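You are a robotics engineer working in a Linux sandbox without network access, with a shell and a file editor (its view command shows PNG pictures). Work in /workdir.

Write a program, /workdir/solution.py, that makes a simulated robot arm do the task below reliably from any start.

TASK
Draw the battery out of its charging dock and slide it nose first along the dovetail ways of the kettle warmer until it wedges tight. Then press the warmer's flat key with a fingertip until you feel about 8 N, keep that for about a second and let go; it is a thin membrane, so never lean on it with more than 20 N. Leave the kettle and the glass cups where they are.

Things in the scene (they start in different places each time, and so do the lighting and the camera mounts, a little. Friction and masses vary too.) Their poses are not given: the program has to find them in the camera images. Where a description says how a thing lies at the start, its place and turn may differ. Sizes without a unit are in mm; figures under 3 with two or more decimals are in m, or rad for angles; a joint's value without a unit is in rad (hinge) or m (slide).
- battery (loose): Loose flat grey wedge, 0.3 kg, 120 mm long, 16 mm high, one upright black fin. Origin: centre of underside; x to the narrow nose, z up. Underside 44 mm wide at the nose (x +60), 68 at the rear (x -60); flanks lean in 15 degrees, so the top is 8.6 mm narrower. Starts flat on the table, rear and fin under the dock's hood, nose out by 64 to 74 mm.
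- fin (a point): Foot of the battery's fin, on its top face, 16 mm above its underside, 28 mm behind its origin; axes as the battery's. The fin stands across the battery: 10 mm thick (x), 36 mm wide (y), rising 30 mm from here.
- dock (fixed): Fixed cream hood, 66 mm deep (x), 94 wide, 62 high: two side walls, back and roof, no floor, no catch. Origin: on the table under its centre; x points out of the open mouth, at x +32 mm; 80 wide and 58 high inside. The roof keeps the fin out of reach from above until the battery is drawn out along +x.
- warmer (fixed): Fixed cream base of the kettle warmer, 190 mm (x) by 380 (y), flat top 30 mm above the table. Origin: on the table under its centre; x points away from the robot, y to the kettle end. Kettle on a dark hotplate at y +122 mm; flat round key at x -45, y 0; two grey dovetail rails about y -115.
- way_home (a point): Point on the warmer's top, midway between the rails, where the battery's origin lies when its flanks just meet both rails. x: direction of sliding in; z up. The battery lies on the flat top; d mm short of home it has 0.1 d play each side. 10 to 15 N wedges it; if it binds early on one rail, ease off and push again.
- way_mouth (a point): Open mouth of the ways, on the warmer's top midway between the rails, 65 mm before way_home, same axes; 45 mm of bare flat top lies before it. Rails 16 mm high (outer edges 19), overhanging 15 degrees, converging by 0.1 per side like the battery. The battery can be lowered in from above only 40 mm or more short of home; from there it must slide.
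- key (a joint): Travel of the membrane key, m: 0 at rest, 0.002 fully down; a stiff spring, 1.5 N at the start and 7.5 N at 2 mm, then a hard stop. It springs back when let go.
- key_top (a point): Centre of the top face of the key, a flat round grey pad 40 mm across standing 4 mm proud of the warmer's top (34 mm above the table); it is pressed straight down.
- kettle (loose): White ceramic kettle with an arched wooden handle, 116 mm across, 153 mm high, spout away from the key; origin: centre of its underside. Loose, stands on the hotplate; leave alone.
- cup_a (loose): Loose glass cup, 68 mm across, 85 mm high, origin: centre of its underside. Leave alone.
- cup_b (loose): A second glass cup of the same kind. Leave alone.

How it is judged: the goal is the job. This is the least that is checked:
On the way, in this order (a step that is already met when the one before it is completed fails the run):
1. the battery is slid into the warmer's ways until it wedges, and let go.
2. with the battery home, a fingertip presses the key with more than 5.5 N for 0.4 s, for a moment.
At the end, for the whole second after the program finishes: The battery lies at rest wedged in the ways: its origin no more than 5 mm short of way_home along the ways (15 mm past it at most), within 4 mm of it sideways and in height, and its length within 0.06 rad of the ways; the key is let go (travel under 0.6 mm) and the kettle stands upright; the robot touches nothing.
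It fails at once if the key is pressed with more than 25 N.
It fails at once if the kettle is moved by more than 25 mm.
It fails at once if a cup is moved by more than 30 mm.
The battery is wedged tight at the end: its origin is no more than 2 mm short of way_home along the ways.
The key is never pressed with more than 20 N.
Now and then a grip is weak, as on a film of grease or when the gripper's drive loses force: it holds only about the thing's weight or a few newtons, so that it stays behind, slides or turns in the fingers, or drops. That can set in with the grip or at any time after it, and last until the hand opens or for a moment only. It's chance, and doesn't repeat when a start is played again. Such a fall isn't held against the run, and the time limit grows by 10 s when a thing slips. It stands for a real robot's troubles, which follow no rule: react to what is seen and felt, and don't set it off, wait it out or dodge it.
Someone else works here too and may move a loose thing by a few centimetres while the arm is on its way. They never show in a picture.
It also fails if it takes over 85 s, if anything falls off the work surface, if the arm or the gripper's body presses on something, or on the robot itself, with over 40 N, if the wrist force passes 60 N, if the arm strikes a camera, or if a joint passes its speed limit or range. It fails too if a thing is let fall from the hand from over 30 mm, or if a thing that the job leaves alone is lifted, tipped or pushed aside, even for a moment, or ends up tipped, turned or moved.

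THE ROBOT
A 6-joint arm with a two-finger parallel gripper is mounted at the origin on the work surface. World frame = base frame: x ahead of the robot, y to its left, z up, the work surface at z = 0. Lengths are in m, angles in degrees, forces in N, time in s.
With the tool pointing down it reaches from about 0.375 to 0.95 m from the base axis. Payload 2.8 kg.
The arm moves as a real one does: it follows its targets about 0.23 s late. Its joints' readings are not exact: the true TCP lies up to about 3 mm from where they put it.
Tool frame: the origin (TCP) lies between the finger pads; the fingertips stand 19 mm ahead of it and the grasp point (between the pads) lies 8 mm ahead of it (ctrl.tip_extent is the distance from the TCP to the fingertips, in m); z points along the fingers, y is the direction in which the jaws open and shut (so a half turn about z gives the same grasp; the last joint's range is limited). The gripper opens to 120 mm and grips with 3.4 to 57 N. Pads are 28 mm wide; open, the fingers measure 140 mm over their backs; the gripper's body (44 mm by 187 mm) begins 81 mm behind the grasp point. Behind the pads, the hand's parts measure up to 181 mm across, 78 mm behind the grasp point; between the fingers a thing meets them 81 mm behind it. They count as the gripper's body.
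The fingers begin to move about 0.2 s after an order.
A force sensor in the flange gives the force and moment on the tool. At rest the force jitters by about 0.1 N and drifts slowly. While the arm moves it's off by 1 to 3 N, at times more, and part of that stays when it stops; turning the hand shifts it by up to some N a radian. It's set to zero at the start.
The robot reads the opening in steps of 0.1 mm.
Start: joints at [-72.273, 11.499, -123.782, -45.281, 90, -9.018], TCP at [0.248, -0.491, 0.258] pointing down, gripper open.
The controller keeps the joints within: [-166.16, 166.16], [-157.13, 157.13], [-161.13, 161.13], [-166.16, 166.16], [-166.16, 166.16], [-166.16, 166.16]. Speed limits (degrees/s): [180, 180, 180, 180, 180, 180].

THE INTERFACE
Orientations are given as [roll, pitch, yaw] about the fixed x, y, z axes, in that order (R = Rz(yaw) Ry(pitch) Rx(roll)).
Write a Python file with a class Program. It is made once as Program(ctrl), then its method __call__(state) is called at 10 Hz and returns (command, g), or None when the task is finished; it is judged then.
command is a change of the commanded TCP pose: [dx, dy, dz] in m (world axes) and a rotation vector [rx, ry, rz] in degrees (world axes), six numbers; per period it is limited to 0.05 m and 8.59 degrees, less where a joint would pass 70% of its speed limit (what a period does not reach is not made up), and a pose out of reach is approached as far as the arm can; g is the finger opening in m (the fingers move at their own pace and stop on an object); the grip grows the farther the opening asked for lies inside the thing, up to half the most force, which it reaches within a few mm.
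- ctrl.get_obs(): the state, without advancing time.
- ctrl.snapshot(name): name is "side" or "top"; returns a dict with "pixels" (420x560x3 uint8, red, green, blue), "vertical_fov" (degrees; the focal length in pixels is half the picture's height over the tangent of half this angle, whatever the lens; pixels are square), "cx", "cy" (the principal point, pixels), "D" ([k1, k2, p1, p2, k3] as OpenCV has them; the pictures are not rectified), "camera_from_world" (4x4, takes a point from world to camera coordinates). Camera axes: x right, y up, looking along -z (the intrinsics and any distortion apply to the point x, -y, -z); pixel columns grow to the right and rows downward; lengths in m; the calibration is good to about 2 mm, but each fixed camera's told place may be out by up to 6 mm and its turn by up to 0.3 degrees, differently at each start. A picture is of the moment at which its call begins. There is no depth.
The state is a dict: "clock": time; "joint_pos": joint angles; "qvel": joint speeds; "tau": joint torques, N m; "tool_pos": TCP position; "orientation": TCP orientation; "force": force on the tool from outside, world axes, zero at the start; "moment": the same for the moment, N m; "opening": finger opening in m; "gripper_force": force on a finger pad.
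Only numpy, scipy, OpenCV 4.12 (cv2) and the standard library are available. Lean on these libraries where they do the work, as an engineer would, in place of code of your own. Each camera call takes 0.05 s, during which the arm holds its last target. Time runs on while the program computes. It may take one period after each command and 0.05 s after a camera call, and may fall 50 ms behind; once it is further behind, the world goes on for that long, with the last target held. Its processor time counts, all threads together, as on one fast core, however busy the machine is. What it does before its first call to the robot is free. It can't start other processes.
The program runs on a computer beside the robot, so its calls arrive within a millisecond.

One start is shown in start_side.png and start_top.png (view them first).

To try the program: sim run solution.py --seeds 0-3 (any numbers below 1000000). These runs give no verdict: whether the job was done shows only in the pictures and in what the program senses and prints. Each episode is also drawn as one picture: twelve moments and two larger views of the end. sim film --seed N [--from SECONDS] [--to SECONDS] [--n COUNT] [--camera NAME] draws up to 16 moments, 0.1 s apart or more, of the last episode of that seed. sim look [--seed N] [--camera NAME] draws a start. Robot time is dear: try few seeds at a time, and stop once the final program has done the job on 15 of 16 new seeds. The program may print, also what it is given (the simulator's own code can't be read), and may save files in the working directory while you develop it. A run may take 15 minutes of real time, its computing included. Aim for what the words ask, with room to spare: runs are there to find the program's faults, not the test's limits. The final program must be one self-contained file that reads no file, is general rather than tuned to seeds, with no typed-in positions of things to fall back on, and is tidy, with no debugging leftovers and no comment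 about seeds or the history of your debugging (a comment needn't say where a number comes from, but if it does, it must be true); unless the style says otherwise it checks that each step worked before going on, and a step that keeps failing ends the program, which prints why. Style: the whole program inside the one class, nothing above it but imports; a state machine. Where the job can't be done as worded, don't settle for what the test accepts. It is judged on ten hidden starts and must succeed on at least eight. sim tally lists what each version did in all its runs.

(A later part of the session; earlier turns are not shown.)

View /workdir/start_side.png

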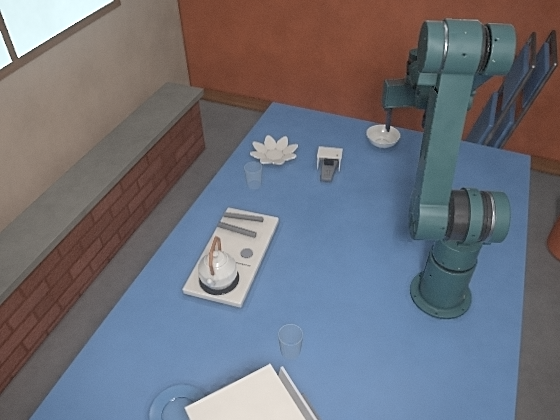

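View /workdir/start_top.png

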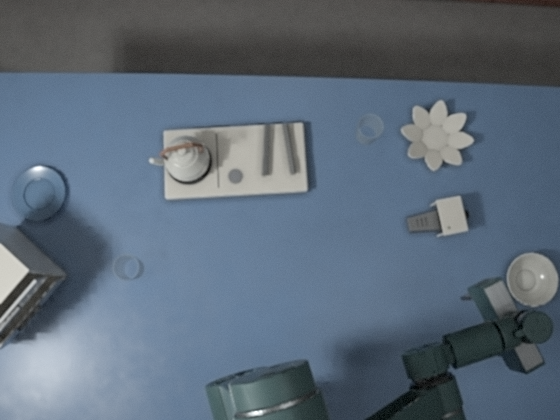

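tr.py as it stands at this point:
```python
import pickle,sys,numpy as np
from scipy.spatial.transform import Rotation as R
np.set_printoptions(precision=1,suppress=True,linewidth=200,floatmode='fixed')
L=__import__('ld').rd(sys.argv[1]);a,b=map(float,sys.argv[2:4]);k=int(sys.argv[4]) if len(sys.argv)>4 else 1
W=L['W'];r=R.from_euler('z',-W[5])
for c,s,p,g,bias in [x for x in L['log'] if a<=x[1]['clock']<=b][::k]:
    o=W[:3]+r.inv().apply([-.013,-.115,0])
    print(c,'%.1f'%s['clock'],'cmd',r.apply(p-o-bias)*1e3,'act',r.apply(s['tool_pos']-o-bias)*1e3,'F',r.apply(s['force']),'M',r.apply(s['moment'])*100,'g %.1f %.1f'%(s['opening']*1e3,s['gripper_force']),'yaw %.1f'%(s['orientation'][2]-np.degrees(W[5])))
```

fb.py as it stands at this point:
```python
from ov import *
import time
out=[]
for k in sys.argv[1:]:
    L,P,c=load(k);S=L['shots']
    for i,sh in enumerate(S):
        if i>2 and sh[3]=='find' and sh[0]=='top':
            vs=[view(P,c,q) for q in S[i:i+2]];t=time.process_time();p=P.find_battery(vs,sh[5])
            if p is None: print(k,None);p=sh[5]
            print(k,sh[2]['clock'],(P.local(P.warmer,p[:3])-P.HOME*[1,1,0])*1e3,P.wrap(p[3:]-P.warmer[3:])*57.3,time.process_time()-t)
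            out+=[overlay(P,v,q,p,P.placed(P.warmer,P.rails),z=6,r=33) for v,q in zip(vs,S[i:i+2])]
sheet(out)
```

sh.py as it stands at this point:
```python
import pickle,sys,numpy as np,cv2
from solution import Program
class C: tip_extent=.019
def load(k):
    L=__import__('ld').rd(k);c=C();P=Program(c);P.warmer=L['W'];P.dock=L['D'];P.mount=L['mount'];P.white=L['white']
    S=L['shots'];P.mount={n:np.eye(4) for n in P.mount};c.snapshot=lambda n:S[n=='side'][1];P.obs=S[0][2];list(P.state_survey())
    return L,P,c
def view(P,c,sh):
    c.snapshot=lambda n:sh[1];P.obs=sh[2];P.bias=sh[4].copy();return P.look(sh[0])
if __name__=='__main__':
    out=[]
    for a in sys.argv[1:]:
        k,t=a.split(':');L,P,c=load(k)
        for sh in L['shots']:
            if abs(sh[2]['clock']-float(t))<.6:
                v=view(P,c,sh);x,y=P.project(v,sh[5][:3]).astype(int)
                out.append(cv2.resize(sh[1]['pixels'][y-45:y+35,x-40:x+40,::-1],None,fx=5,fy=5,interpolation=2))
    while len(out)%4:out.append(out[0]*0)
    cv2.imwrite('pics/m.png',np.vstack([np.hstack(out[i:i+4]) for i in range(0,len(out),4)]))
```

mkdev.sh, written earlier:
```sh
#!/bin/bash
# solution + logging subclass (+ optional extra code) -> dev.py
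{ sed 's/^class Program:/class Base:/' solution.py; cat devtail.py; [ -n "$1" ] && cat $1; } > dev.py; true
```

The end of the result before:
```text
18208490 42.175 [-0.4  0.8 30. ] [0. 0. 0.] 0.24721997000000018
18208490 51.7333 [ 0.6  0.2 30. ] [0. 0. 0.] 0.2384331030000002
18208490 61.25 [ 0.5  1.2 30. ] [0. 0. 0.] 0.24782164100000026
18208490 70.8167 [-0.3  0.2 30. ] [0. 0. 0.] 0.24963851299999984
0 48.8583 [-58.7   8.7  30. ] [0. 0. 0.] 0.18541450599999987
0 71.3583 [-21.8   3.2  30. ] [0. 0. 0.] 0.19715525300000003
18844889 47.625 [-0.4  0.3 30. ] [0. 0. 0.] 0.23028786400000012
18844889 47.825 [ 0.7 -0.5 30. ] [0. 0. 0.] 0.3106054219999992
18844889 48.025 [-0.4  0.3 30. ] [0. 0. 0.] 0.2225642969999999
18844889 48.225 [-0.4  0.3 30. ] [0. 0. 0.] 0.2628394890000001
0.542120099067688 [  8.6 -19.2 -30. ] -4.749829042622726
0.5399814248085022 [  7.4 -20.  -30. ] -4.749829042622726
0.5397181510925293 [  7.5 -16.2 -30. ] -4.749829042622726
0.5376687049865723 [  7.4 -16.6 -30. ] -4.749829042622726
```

```bash
cd /workdir; cat > injB.py <<'E'
_P = Program
class Program(_P):
    SH = [0, -0.035, 0]
    def state_lower(s):
        if s.visits['lower'] > 1: return (yield from Base.state_lower(s))
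        yield from s.move(s.pos + Rotation.from_euler('z', s.warmer[5]).apply(s.SH)); yield from s.settle()
        t = s.force()
        yield from s.creep(-s.UP, 0.032, 0.01, lambda: s.force()[2] - t[2] > 2.5)
        s.battery = s.held_pose(); yield from s.grip(0.08)
        return s.fault('INJECTED release', 'retreat')
E
sed 's/\[0, -0.035, 0\]/[-0.05, -0.02, 0]/' injB.py > injB2.py
cat > injC.py <<'E'
_P = Program
class Program(_P):
    def refine_bias(s, tol, w):
        r = super().refine_bias(tol, w)
        if s.cur == 'carry' and s.visits['carry'] == 1: s.bias[1] += 0.009
        return r
E
cat > injE.py <<'E'
_P = Program
class Program(_P):
    def find_battery(s, v, n):
        r = super().find_battery(v, n)
        if s.visits['find'] == 1: r[:2] += [0.02, 0.025]
        return r
    def creep(s, *a):
        return (yield from super().creep(*a))
    def move(s, pos, rot=None, speed=0.4, stop=None, arc=False):
        if s.cur == 'draw' and speed == 0.06 and s.visits['draw'] == 1: s.opening = 0.06
        if s.cur == 'pick' and stop and s.visits['pick'] == 1:
            yield from super().move(s.pos + 0.012 * s.UP); s.opening = 0.0125; yield from s.wait(0.9); s.opening = 0.; yield from s.wait(0.5); pos = pos
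        return (yield from super().move(pos, rot, speed, stop, arc))
E
i=6; for n in B B2 C E; do ./mkdev.sh inj$n.py; mv dev.py dev$n.py; done
sim run devB.py --seeds 6 > oB 2>&1 & sleep 1; sim run devB2.py --seeds 4 > oB2 2>&1 & sleep 1; sim run devC.py --seeds 7 > oC 2>&1 & sleep 1; sim run devE.py --seeds 8 > oE 2>&1; wait; cat oB oB2 oC oE
```

```text
seed 6: stopped at 43.14 s: the force at the wrist passed 60 N (43.14 s, 0.27 s of it while the program computed)
  peaks (forces smoothed over 0.04 s; joint_speed as a share of its limit): {'wrist_N': 60.64, 'joint_speed': 0.4}
  printed:
    /workdir/logs/19164148.pk
    [  0.5 s]   find [ 464.8 -371.     0.     0.     0.   125.4] sc 0.50 W [569.4 190.2  -2.4] D [ 488.  -402.2  124.4]
    [  2.5 s]   draw track [-4.7  2.2  0.   0.   0.  -1.1] sc 0.47 bias [0. 0. 0.]
    [  3.9 s]   draw track [-4.5  2.1  0.   0.   0.  -1. ] sc 0.47 bias [0. 0. 0.]
    [ 10.8 s]   draw track [-3.1  1.   0.   0.   0.   0.2] sc 0.75 bias [0. 0. 0.]
    [ 10.8 s] battery drawn out
    [ 13.8 s]   pick track [0.2 0.2 0.  0.  0.  0.4] sc 0.84 bias [1.  0.7 0. ]
    [ 14.8 s]   pick track [-0.5  0.4  0.   0.   0.   0.5] sc 0.70 bias [1.  0.7 0. ]
    [ 17.9 s]   pick track [-3.1  1.4  0.   0.   0.   0.7] sc 0.63 bias [1.  0.7 0. ]
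    [ 24.0 s]   carry track [ 2.9  0.1 -0.   0.   0.  -0.7] sc 0.66 bias [0.3 4.1 0. ]
    [ 29.5 s] INJECTED release -> retreat
    [ 34.5 s]   find [498.6  42.3  41.2  -0.  -21.3  -2.2] sc 0.00 W [569.4 190.2  -2.4] D [ 488.  -402.2  124.4]
    [ 38.4 s]   pick track [-5.7  3.8  2.2  0.   0.   0. ] sc 0.56 bias [-1.8  4.1  0. ]
    [ 39.4 s]   pick track [-5.7  1.8  2.2  0.   0.   0. ] sc 0.47 bias [-1.8  4.1  0. ]
seed 6 drawn, picture: /workdir/pics/film_22_6.png
1 run
seed 4: stopped at 85.00 s: out of time (85.0 s, 0.42 s of it while the program computed)
  peaks (forces smoothed over 0.04 s; joint_speed as a share of its limit): {'wrist_N': 18.93, 'joint_speed': 0.51}
  printed:
    /workdir/logs/19164967.pk
    [  0.6 s]   find [ 511.4 -398.4    0.     0.     0.   103.7] sc 0.52 W [640.7 154.1  -9.9] D [ 523.8 -438.9  104.3]
    [  2.7 s]   draw track [-5.6 -1.8  0.   0.   0.   0.1] sc 0.47 bias [0. 0. 0.]
    [  4.3 s]   draw track [-5.7 -1.7  0.   0.   0.  -0. ] sc 0.42 bias [0. 0. 0.]
    [ 10.9 s]   draw track [-6.4  0.8  0.   0.   0.   0.9] sc 0.64 bias [0. 0. 0.]
    [ 10.9 s] battery drawn out
    [ 14.0 s]   pick track [-0.6 -0.5  0.   0.   0.   1.8] sc 0.73 bias [1.4 0.4 0. ]
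    [ 14.9 s]   pick track [-0.6 -0.6  0.   0.   0.   2.1] sc 0.61 bias [1.4 0.4 0. ]
    [ 18.1 s]   pick track [ 1.  -0.5  0.   0.  -0.   1. ] sc 0.59 bias [1.4 0.4 0. ]
    [ 22.0 s]   carry track [ 0.4 -2.8 -0.   0.   0.   0.6] sc 0.65 bias [ 1.2 -0.7  0. ]
    [ 28.7 s] INJECTED release -> retreat
    [ 33.2 s]   find [507.9  41.3  22.5  -0.  -24.6 350.6] sc 0.48 W [640.7 154.1  -9.9] D [ 523.8 -438.9  104.3]
    [ 36.9 s]   pick track [-7.2 -7.4  3.3  0.   0.   0. ] sc 0.75 bias [1.3 1.3 0. ]
    [ 36.9 s] the battery has moved; following it
    [ 37.8 s]   pick track [-0.1  1.   0.1  0.   0.   0. ] sc 0.72 bias [1.3 1.3 0. ]
    [ 38.8 s]   pick track [ 0.6  8.2 -0.3  0.   0.   0. ] sc 0.61 bias [1.3 1.3 0. ]
    [ 45.1 s] the battery may hang askew -> put_down
    [ 50.5 s]   pick track [-0.6  4.5  0.   0.   0.  -0. ] sc 0.79 bias [1.3 1.3 0. ]
    [ 51.6 s]   pick track [-0.5  4.2  0.   0.   0.  -0.4] sc 0.77 bias [1.3 1.3 0. ]
    [ 54.7 s]   pick track [-0.3  4.2  0.   0.   0.   0.4] sc 0.63 bias [1.3 1.3 0. ]
    [ 56.4 s]   carry track [ 0.7  1.4  0.   0.  -0.   0.9] sc 0.66 bias [ 0.9 -2.9  0. ]
    [ 60.8 s] battery set down in the ways
    [ 71.5 s] DBG load 14.539171696044985 short -2.72 off [2.7 1.1 1. ]
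    [ 77.1 s] DBG load 13.28715078046505 short -2.71 off [ 2.7  1.7 -0.4]
    [ 78.3 s] battery wedged with 13.3 N
    [ 79.0 s]   inspect track [-3.3  1.5  0.   0.   0.   0. ] sc 0.64 bias [ 0.2 -3.8  0. ]
seed 4 drawn, picture: /workdir/pics/film_23_4.png
1 run
seed 7: ran (101.22 s, 0.23 s of it while the program computed)
  peaks (forces smoothed over 0.04 s; joint_speed as a share of its limit): {'wrist_N': 20.92, 'joint_speed': 0.44}
  printed:
    /workdir/logs/19166458.pk
    [  0.5 s]   find [ 557.5 -423.4    0.     0.     0.    71.4] sc 0.53 W [508.1 230.   -6.1] D [ 545.8 -463.5   72.7]
    [  2.8 s]   draw track [-4.5 -3.1  0.   0.   0.   5.8] sc 0.46 bias [0. 0. 0.]
    [  4.4 s]   draw track [-4.1  1.9  0.   0.   0.  -1.6] sc 0.42 bias [0. 0. 0.]
    [ 11.0 s]   draw track None sc 0.18 bias [0. 0. 0.]
    [ 11.0 s] lost sight of the battery -> retreat
    [ 14.8 s]   find [ 564.6 -432.1    0.     0.     0.    70. ] sc 0.49 W [508.1 230.   -6.1] D [ 545.8 -463.5   72.7]
    [ 17.2 s]   draw track [-5.3 -3.   0.   0.   0.   3.7] sc 0.43 bias [0. 0. 0.]
    [ 18.5 s]   draw track [-5.9 -2.3  0.   0.   0.   3.2] sc 0.42 bias [0. 0. 0.]
    [ 25.4 s]   draw track [-8.3 -6.9  0.   0.   0.  -1.3] sc 0.60 bias [0. 0. 0.]
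    [ 25.4 s] battery drawn out
    [ 28.3 s]   pick track [ 0.3  0.2  0.   0.   0.  -2.1] sc 0.76 bias [-3.8  1.5  0. ]
    [ 29.3 s]   pick track [ 0.2 -0.2  0.   0.   0.  -2.3] sc 0.71 bias [-3.8  1.5  0. ]
    [ 32.3 s]   pick track [ 1.1  1.3 -0.   0.   0.1 -0. ] sc 0.61 bias [-3.8  1.5  0. ]
    [ 33.2 s] the battery slipped out of the fingers -> retreat
    [ 36.7 s]   find [ 589.5 -370.4    0.     0.     0.    69. ] sc 0.81 W [508.1 230.   -6.1] D [ 545.8 -463.5   72.7]
    [ 39.0 s]   pick track [-3.2 -0.3  0.   0.   0.  -0.3] sc 0.77 bias [-3. -0.  0.]
    [ 40.3 s]   pick track [-3.2 -0.6  0.   0.   0.  -0.8] sc 0.71 bias [-3. -0.  0.]
    [ 43.5 s]   pick track [-1.  -0.1 -0.   0.  -0.  -0. ] sc 0.60 bias [-3. -0.  0.]
    [ 47.8 s]   carry track [-0.4 -0.5 -0.   0.  -0.   0.5] sc 0.65 bias [-2.7  1.   0. ]
    [ 51.0 s] the battery came down on a rail -> carry
    [ 52.5 s] the battery may hang askew -> put_down
    [ 63.2 s]   pick track [-2.4  7.6  0.   0.   0.   0.8] sc 0.81 bias [-2.4 10.3  0. ]
    [ 64.2 s]   pick track [-2.2  7.2  0.   0.   0.   0.5] sc 0.79 bias [-2.4 10.3  0. ]
    [ 67.4 s]   pick track [-2.2  8.1  0.   0.   0.   0.8] sc 0.72 bias [-2.4 10.3  0. ]
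    [ 69.0 s]   carry track [ 0.8  1.2 -0.   0.   0.   0.5] sc 0.66 bias [-1.1  2.   0. ]
    [ 73.4 s] battery set down in the ways
    [ 83.1 s] DBG load 14.194269991348596 short -0.63 off [ 0.6 -1.   3.2]
    [ 89.1 s] DBG load 12.6746330076637 short -0.68 off [ 0.7 -0.6  1.2]
    [ 90.3 s] battery wedged with 12.7 N
    [ 91.2 s]   inspect track [-1.  -0.1  0.   0.   0.   0. ] sc 0.61 bias [-1.7  1.2  0. ]
    [ 99.9 s] key pressed with 8.6 N and let go; done
seed 7 drawn, picture: /workdir/pics/film_24_7.png
1 run
seed 8: ran (76.74 s, 0.24 s of it while the program computed)
  peaks (forces smoothed over 0.04 s; joint_speed as a share of its limit): {'wrist_N': 20.85, 'joint_speed': 0.53}
  printed:
    /workdir/logs/19167798.pk
    [  0.5 s]   find [ 384.  -404.5    0.     0.     0.    51.9] sc 0.53 W [575.6 144.6   6.4] D [ 358.2 -435.9   51.9]
    [  2.7 s]   draw track [-33.7  -0.9   0.    0.    0.   -0.1] sc 0.45 bias [0. 0. 0.]
    [  2.7 s] the battery has moved; following it
    [  3.9 s]   draw track [ 0.6 -1.5  0.   0.   0.   2.4] sc 0.45 bias [0. 0. 0.]
    [  5.0 s]   draw track [-0.2  0.   0.   0.   0.   0.1] sc 0.40 bias [0. 0. 0.]
    [ 11.8 s]   draw track [-35.6  -9.2   0.    0.    0.    2.5] sc 0.34 bias [0. 0. 0.]
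    [ 11.8 s] the battery stayed behind -> draw
    [ 13.5 s]   draw track [-0.9  2.6  0.   0.   0.  -2.5] sc 0.43 bias [0. 0. 0.]
    [ 14.7 s]   draw track [-2.4  2.4  0.   0.   0.  -1.1] sc 0.39 bias [0. 0. 0.]
    [ 21.4 s]   draw track [-2.5 -2.5  0.   0.   0.  -7.1] sc 0.61 bias [0. 0. 0.]
    [ 21.4 s] battery drawn out
    [ 24.4 s]   pick track [-0.5  0.5  0.   0.   0.  -1. ] sc 0.77 bias [-5.   4.6  0. ]
    [ 25.4 s]   pick track [-0.3  0.6  0.   0.   0.  -0.9] sc 0.76 bias [-5.   4.6  0. ]
    [ 28.5 s]   pick track [-5.1  0.4  0.   0.   0.   0.7] sc 0.60 bias [-5.   4.6  0. ]
    [ 33.6 s]   carry track [-4.8  8.   0.   0.   0.  -0.3] sc 0.68 bias [-1.3  8.1  0. ]
    [ 33.6 s] the battery has shifted in the fingers -> put_down
    [ 39.7 s]   pick track [-2.8 -3.7  0.   0.   0.  -0.3] sc 0.72 bias [-1.3  8.1  0. ]
    [ 40.7 s]   pick track [-2.6 -4.   0.   0.   0.  -0.4] sc 0.69 bias [-1.3  8.1  0. ]
    [ 43.9 s]   pick track [-2.5 -4.1  0.   0.   0.   0.2] sc 0.60 bias [-1.3  8.1  0. ]
    [ 45.5 s]   carry track [ 0.3  0.3  0.  -0.  -0.   0.5] sc 0.67 bias [ 0.7 12.4  0. ]
    [ 49.8 s] battery set down in the ways
    [ 60.5 s] DBG load 11.993071091450519 short -0.07 off [ 0.1 -1.9 -1.4]
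    [ 65.0 s] DBG load 14.505576355289765 short -0.13 off [ 0.1 -1.3 -2. ]
    [ 66.2 s] battery wedged with 14.5 N
    [ 66.9 s]   inspect track [0.2 2.  0.  0.  0.  0. ] sc 0.55 bias [ 0.5 12.2  0. ]
    [ 75.4 s] key pressed with 8.3 N and let go; done
seed 8 drawn, picture: /workdir/pics/film_25_8.png
1 run
```

```bash
cd /workdir; python3 tr.py 19164148 39.4 44 2|cut -c1-150; echo; python3 tr.py 19166458 6 11 2|cut -c1-150; echo;python3 tr.py 19166458 32.3 33.6 1|cut -c1-150; echo; python3 tr.py 19166458 52 63 4|cut -c1-150; python3 fb.py 19164148 19164967; cp pics/m.png pics/m2.png; python3 sh.py 19166458:4.4 19166458:11 19166458:14.8 19164148:39.4 19164967:38.8 19164967:50.5 19166458:25.4
```

View /workdir/pics/m2.png

View /workdir/pics/m.png

```text
pick 39.5 cmd [-85.1 -35.9 107.6] act [-84.8 -35.6 110.5] F [-5.4 -7.2  1.2] M [-22.3  15.1 -31.9] g 42.0 0.0 yaw 90.3
pick 39.7 cmd [-85.1 -35.9 104.8] act [-84.9 -35.6 108.9] F [-5.5 -6.9  0.5] M [-22.1  15.3 -31.9] g 42.0 0.0 yaw 90.3
pick 39.9 cmd [-85.1 -35.9 101.9] act [-85.0 -35.6 106.2] F [-4.7 -6.7  0.7] M [-22.4  13.2 -29.9] g 42.0 0.0 yaw 90.3
pick 40.1 cmd [-85.1 -35.9  99.1] act [-85.0 -35.6 103.3] F [-4.5 -7.2  1.2] M [-21.5  13.3 -29.9] g 42.0 0.0 yaw 90.3
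pick 40.3 cmd [-85.1 -35.9  96.2] act [-85.1 -35.6 100.5] F [-5.5 -6.9  1.6] M [-21.4  14.2 -30.0] g 42.0 0.0 yaw 90.3
pick 40.5 cmd [-85.1 -35.9  93.3] act [-85.2 -35.6  97.6] F [-4.7 -7.0  0.9] M [-21.1  14.6 -30.1] g 42.0 0.0 yaw 90.3
pick 40.7 cmd [-85.1 -35.9  90.5] act [-85.4 -35.5  94.7] F [-4.9 -7.3  1.0] M [-22.2  12.9 -30.0] g 42.0 0.0 yaw 90.3
pick 40.9 cmd [-85.1 -35.9  89.3] act [-85.6 -35.5  91.7] F [-5.0 -7.0  0.7] M [-20.3  15.0 -31.0] g 42.0 0.0 yaw 90.3
pick 41.1 cmd [-85.1 -35.9  88.1] act [-85.8 -35.5  89.7] F [-5.0 -7.2  0.5] M [-21.3  14.9 -31.1] g 42.0 0.0 yaw 90.3
pick 41.3 cmd [-85.1 -35.9  87.0] act [-85.9 -35.5  88.3] F [-4.8 -7.5  0.9] M [-22.5  13.4 -31.3] g 42.0 0.0 yaw 90.3
pick 41.5 cmd [-85.1 -35.9  85.8] act [-86.1 -35.5  87.1] F [-5.2 -7.3  0.7] M [-22.2  15.3 -31.8] g 42.0 0.0 yaw 90.3
pick 41.7 cmd [-85.1 -35.9  84.6] act [-86.2 -35.5  85.8] F [-4.7 -7.1  1.0] M [-21.9  13.5 -30.3] g 42.0 0.0 yaw 90.3
pick 41.9 cmd [-85.1 -35.9  83.4] act [-85.3 -35.6  85.0] F [-5.3 -6.9  0.6] M [-20.3  15.4 -30.9] g 42.0 0.0 yaw 90.3
pick 42.1 cmd [-85.1 -35.9  82.3] act [-85.1 -35.6  83.9] F [-5.3 -7.0  1.0] M [-20.4  16.5 -30.5] g 42.0 0.0 yaw 90.3
pick 42.3 cmd [-85.1 -35.9  81.1] act [-85.0 -35.6  82.7] F [-5.2 -7.1  1.0] M [-21.9  15.8 -31.2] g 42.0 0.0 yaw 90.3
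pick 42.5 cmd [-85.1 -35.9  80.5] act [-85.0 -35.6  81.5] F [-5.1 -6.9  0.7] M [-20.7  15.9 -30.1] g 42.0 0.0 yaw 90.3
pick 42.7 cmd [-85.1 -35.9  80.5] act [-85.0 -35.6  80.5] F [-4.4 -7.3  0.9] M [-22.2  13.4 -30.0] g 42.0 0.0 yaw 90.3
pick 42.9 cmd [-85.1 -35.9  80.5] act [-85.0 -35.6  80.3] F [-4.7 -7.2  1.1] M [-22.7  14.3 -29.7] g 42.0 0.0 yaw 90.3
pick 43.1 cmd [-85.1 -35.9  80.5] act [-90.3 -35.2  78.6] F [-53.4  -6.8  47.9] M [  -9.5 1077.2  -12.3] g 24.6 24.2 yaw 90.4

draw 6.0 cmd [ 138.6 -497.3   28.5] act [ 138.9 -497.3   33.4] F [ 0.6 -2.2  1.3] M [-6.4 -1.3 -0.6] g 88.0 0.0 yaw -102.5
draw 6.2 cmd [ 138.6 -497.3   25.5] act [ 138.9 -497.3   30.4] F [ 0.2 -1.9  1.1] M [-5.3 -1.2 -0.8] g 88.0 0.0 yaw -102.5
draw 6.4 cmd [ 138.6 -497.3   24.0] act [ 138.9 -497.3   27.4] F [ 0.3 -2.0  1.5] M [-6.7 -0.8 -0.5] g 88.0 0.0 yaw -102.5
draw 6.6 cmd [ 138.6 -497.3   24.0] act [ 138.8 -497.2   24.8] F [ 0.8 -2.4  1.7] M [-6.9 -2.2 -1.1] g 88.0 0.0 yaw -102.5
draw 6.8 cmd [ 138.6 -497.3   24.0] act [ 138.9 -497.3   24.3] F [ 0.8 -2.0  1.3] M [-5.9 -2.5  0.0] g 88.0 0.0 yaw -102.5
draw 7.0 cmd [ 138.6 -497.3   24.0] act [ 138.9 -497.3   24.2] F [ 0.8 -2.1  1.6] M [-5.5 -1.4 -0.5] g 70.3 0.0 yaw -102.5
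draw 7.2 cmd [ 138.6 -497.3   24.0] act [ 138.7 -497.2   23.9] F [ 0.3 -1.8  0.7] M [-1.4 12.0 -2.4] g 44.8 27.2 yaw -102.5
draw 7.4 cmd [ 138.7 -496.8   24.0] act [ 142.7 -497.9   27.7] F [-1.3  3.6 16.3] M [100.9  33.7  -8.5] g 41.3 26.3 yaw -102.5
draw 7.6 cmd [ 139.5 -492.9   24.0] act [ 142.7 -497.8   27.6] F [-0.1  3.0 13.9] M [85.6 15.5 -7.7] g 41.4 26.2 yaw -102.5
draw 7.8 cmd [ 140.9 -485.5   24.0] act [ 142.7 -497.8   27.6] F [-0.8  3.7 14.0] M [96.8 28.2 -7.1] g 41.4 26.3 yaw -102.5
draw 8.0 cmd [ 142.9 -475.6   24.0] act [ 143.5 -496.4   27.7] F [-3.8  0.9 14.1] M [ 60.6  99.0 -12.6] g 41.1 26.3 yaw -102.7
draw 8.2 cmd [ 145.1 -464.4   24.0] act [ 145.5 -488.1   26.9] F [-1.9  0.9 14.3] M [ 52.6  65.6 -10.8] g 39.9 26.3 yaw -102.7
draw 8.4 cmd [ 147.3 -453.1   24.0] act [ 148.1 -477.4   25.9] F [-0.3  0.7 13.6] M [39.2  8.0 -6.3] g 38.2 26.2 yaw -102.6
draw 8.6 cmd [ 149.3 -443.3   24.0] act [ 146.9 -464.8   21.7] F [ 0.8 -1.1 -0.6] M [ 4.7 -0.5 -1.4] g 27.6 0.0 yaw -102.7
draw 8.8 cmd [ 150.7 -435.9   24.0] act [ 148.4 -451.4   22.4] F [ 0.6 -2.2 -0.0] M [-4.6  0.2 -1.7] g 25.0 0.0 yaw -102.6
draw 9.0 cmd [ 151.5 -432.0   24.0] act [ 150.5 -440.9   23.8] F [ 0.3 -2.2  0.4] M [-7.0 -0.3 -0.5] g 25.0 0.0 yaw -102.5
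draw 9.2 cmd [ 151.6 -431.5   24.0] act [ 151.5 -434.7   24.1] F [ 0.6 -2.4  0.2] M [-5.5 -1.1 -0.8] g 25.0 0.0 yaw -102.5
draw 9.4 cmd [ 151.6 -431.5   24.0] act [ 151.9 -432.2   24.1] F [ 0.2 -2.8  0.2] M [-5.8 -0.4 -1.2] g 25.0 0.0 yaw -102.5
draw 9.6 cmd [ 151.6 -431.5   24.0] act [ 151.9 -431.7   24.1] F [-0.1 -2.5  0.7] M [-5.9 -0.1 -1.5] g 25.0 0.0 yaw -102.5
draw 9.8 cmd [ 151.6 -431.5   24.0] act [ 151.9 -431.5   24.1] F [ 0.1 -2.6  0.9] M [-6.1 -0.5 -1.2] g 25.0 0.0 yaw -102.5
draw 10.0 cmd [ 151.6 -431.5   24.0] act [ 151.9 -431.5   24.1] F [ 0.2 -2.6  0.9] M [-6.6 -0.3 -1.6] g 42.7 0.0 yaw -102.5
draw 10.2 cmd [ 151.6 -431.5   24.0] act [ 151.9 -431.5   24.1] F [-0.0 -2.6  0.7] M [-6.5 -0.4 -1.5] g 69.4 0.0 yaw -102.5
draw 10.4 cmd [ 151.6 -431.5   27.7] act [ 151.9 -431.5   24.1] F [ 0.1 -2.5  0.6] M [-5.8 -0.3 -1.0] g 70.0 0.0 yaw -102.5
draw 10.6 cmd [ 151.6 -431.5   51.5] act [ 152.1 -431.6   25.6] F [ 0.2 -2.5  0.5] M [-4.6 -1.0 -0.6] g 70.0 0.0 yaw -102.5
draw 10.8 cmd [ 151.6 -431.5   75.3] act [ 152.6 -431.9   39.8] F [ 0.4 -1.6  0.3] M [-3.3  0.4 -0.6] g 70.0 0.0 yaw -102.5

pick 32.3 cmd [ 150.1 -500.1   44.3] act [ 150.4 -500.2   40.1] F [-1.3  0.9  1.0] M [16.2 -8.3 -0.7] g 10.0 13.5 yaw -15.2
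pick 32.5 cmd [ 150.1 -500.1   56.0] act [ 150.4 -500.2   40.1] F [-1.2  1.1  0.8] M [15.7 -9.6 -0.7] g 10.0 13.5 yaw -15.2
pick 32.6 cmd [ 150.1 -500.1   72.0] act [ 150.4 -500.2   40.1] F [-1.4  0.7  0.8] M [14.9 -9.1 -0.7] g 10.0 13.4 yaw -15.2
pick 32.7 cmd [ 150.1 -500.1   88.0] act [ 149.9 -500.0   42.7] F [-1.6  1.1 -1.7] M [14.2  4.7  2.5] g 10.0 13.4 yaw -15.2
pick 32.8 cmd [ 150.1 -500.1   99.7] act [ 152.3 -501.5   56.3] F [-1.7  0.9 -1.0] M [15.1 -0.8  2.1] g 9.9 13.4 yaw -15.2
pick 32.9 cmd [ 152.6 -502.4   71.9] act [ 152.6 -502.4   71.9] F [-1.9  1.0  0.4] M [1.9 5.0 2.1] g 2.6 0.0 yaw -15.2
pick 33.0 cmd [ 152.6 -502.4   71.9] act [ 152.6 -502.2   85.8] F [-1.3  2.1  0.6] M [5.3 9.0 2.1] g 0.4 0.0 yaw -15.2
pick 33.1 cmd [ 152.6 -502.4   71.9] act [ 152.6 -502.4   87.3] F [-1.6  0.6  1.6] M [0.3 3.6 2.0] g 0.4 0.0 yaw -15.2
retreat 33.2 cmd [ 152.6 -502.4   71.9] act [ 150.3 -500.6   79.2] F [-1.0  1.2  1.1] M [ 2.3 -0.3  2.2] g 0.4 0.0 yaw -15.2
retreat 33.3 cmd [ 152.6 -502.4   71.9] act [ 148.9 -500.0   72.8] F [-1.2  0.8  0.1] M [4.8 4.0 1.9] g 0.4 0.0 yaw -15.2
retreat 33.4 cmd [ 152.6 -502.4   71.9] act [ 151.0 -501.9   72.8] F [-0.7  0.8  0.4] M [0.8 1.1 2.4] g 0.4 0.0 yaw -15.3
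retreat 33.5 cmd [ 152.6 -502.4   71.9] act [ 151.6 -502.3   72.3] F [-1.4  1.1  0.5] M [2.7 3.8 2.7] g 18.1 0.0 yaw -15.3
retreat 33.6 cmd [ 152.6 -502.4   71.9] act [ 151.9 -502.5   72.0] F [-1.3  0.9  0.4] M [1.7 4.2 2.1] g 28.5 0.0 yaw -15.3

carry 52.1 cmd [ -86.0 -125.0  104.0] act [ -85.0 -122.4  105.2] F [ 0.7 -1.8 -2.7] M [-7.2  7.7 -1.1] g 9.9 28.5 yaw -90.0
put_down 52.5 cmd [ -86.0 -125.0  104.0] act [ -85.9 -125.0  104.1] F [ 0.4 -1.5 -2.4] M [-3.6  7.0 -0.2] g 9.9 28.5 yaw -90.0
put_down 52.9 cmd [ -86.0 -125.0  104.0] act [ -85.9 -125.3  104.0] F [ 0.3 -1.2 -3.0] M [-3.2  6.8 -0.1] g 9.9 28.5 yaw -90.0
put_down 53.3 cmd [ -86.0 -125.0   71.5] act [ -85.6 -125.3   98.8] F [ 0.2 -1.4 -1.7] M [-6.6  4.8 -1.7] g 9.9 28.5 yaw -90.0
put_down 53.7 cmd [ -86.0 -125.0   68.0] act [ -89.6 -124.9   69.9] F [ 0.0 -1.9 -3.2] M [-1.3  8.7 -1.1] g 9.9 28.5 yaw -90.0
put_down 54.1 cmd [ -86.0 -125.0   67.1] act [ -86.1 -125.3   68.3] F [ 0.1 -1.4 -2.3] M [-4.2  7.7 -0.8] g 9.9 28.5 yaw -90.0
put_down 54.5 cmd [ -86.0 -125.0   63.6] act [ -85.9 -125.3   66.3] F [-0.0 -1.6 -2.6] M [-4.2  7.2 -1.2] g 9.9 28.5 yaw -90.0
put_down 54.9 cmd [ -86.0 -125.0   60.1] act [ -85.9 -125.3   62.9] F [ 0.3 -1.6 -3.0] M [-3.1  7.5 -1.0] g 9.9 28.5 yaw -90.0
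put_down 55.3 cmd [ -86.0 -125.0   56.5] act [ -85.9 -125.3   59.3] F [ 0.6 -1.6 -2.5] M [-3.5  6.3 -0.7] g 9.9 28.5 yaw -90.0
put_down 55.7 cmd [ -86.0 -125.0   53.0] act [ -85.9 -125.3   55.8] F [ 0.9 -1.6 -2.2] M [-4.2  5.6 -0.4] g 9.9 28.5 yaw -90.0
put_down 56.1 cmd [ -86.0 -125.0   49.4] act [ -85.9 -125.3   52.3] F [ 0.3 -1.4 -2.7] M [-3.6  6.3 -0.8] g 9.9 28.5 yaw -90.0
put_down 56.5 cmd [ -86.0 -125.0   45.9] act [ -85.9 -125.3   48.7] F [ 0.3 -1.7 -2.6] M [-4.1  6.9 -1.7] g 9.9 28.5 yaw -90.0
put_down 56.9 cmd [ -86.0 -125.0   42.4] act [ -85.9 -125.3   45.2] F [ 0.4 -1.5 -2.3] M [-4.3  7.7 -0.5] g 9.9 28.5 yaw -90.0
put_down 57.3 cmd [ -86.0 -125.0   38.8] act [ -85.9 -125.3   41.7] F [ 0.7 -1.4 -2.1] M [-3.0  6.2  0.1] g 9.9 28.5 yaw -90.0
put_down 57.7 cmd [ -85.5 -125.2   40.6] act [ -85.0 -125.2   40.5] F [-2.3 -1.8 12.7] M [ 25.3 105.7   5.7] g 9.9 28.6 yaw -90.0
put_down 58.1 cmd [ -85.5 -125.2   40.6] act [ -85.5 -125.6   39.9] F [ 0.1 -1.5  0.3] M [-3.7  1.7 -0.7] g 41.8 0.0 yaw -90.0
put_down 58.5 cmd [ -85.5 -125.2   70.6] act [ -84.6 -125.7   42.0] F [ 0.1 -1.3  0.3] M [-3.5  1.1 -0.6] g 42.0 0.0 yaw -90.0
pick 58.9 cmd [ -85.5 -125.2  100.6] act [ -81.3 -126.0   83.0] F [ 0.9 -1.7  0.3] M [-2.4  0.9 -0.7] g 42.0 0.0 yaw -90.0
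pick 59.3 cmd [ -85.4 -125.2  100.6] act [ -84.3 -125.7  100.2] F [ 0.4 -2.1  0.5] M [-4.4  0.3 -1.0] g 42.0 0.0 yaw -88.4
pick 59.7 cmd [ -85.4 -125.2  100.6] act [ -85.1 -125.6  100.4] F [ 0.7 -0.6  0.6] M [-2.6 -1.6 -1.0] g 42.0 0.0 yaw -78.8
pick 60.1 cmd [ -85.3 -125.2  100.5] act [ -85.1 -125.6  100.4] F [ 0.8 -0.8  0.3] M [-1.2 -0.8 -0.6] g 42.0 0.0 yaw -60.2
pick 60.5 cmd [ -85.2 -125.2  100.4] act [ -85.1 -125.6  100.4] F [-0.8  0.6  0.1] M [-1.0  2.0 -0.0] g 42.0 0.0 yaw -34.8
pick 60.9 cmd [ -85.1 -125.2  100.3] act [ -85.1 -125.6  100.4] F [-1.7  1.2 -0.2] M [2.5 4.9 2.7] g 42.0 0.0 yaw -5.4
pick 61.3 cmd [ -85.0 -125.2  100.2] act [ -85.1 -125.6  100.4] F [-3.0  0.9 -0.4] M [0.0 6.8 3.7] g 42.0 0.0 yaw 24.6
pick 61.7 cmd [ -84.9 -125.2  100.1] act [ -85.1 -125.6  100.4] F [-3.8 -0.3  0.3] M [-0.4 10.0  5.6] g 42.0 0.0 yaw 51.8
pick 62.1 cmd [ -84.9 -125.2  100.0] act [ -85.1 -125.6  100.4] F [-3.9 -0.7 -0.0] M [-2.5 10.6  5.7] g 42.0 0.0 yaw 73.1
pick 62.5 cmd [ -84.9 -125.2  100.0] act [ -85.1 -125.6  100.4] F [-4.3 -1.7  0.2] M [-4.9  9.5  5.7] g 42.0 0.0 yaw 86.1
pick 62.9 cmd [ -84.9 -125.2  100.0] act [ -85.1 -125.6  100.4] F [-4.4 -2.4  0.6] M [-5.7 11.2  6.3] g 42.0 0.0 yaw 89.8
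19164148 34.5417 [-79.4 -35.7  41.2] [  0.  -21.3   0.3] 0.38051911400000016
19164967 33.1667 [-126.4  -18.9   22.5] [  0.  -24.6   0.4] 0.4876300600000003
```

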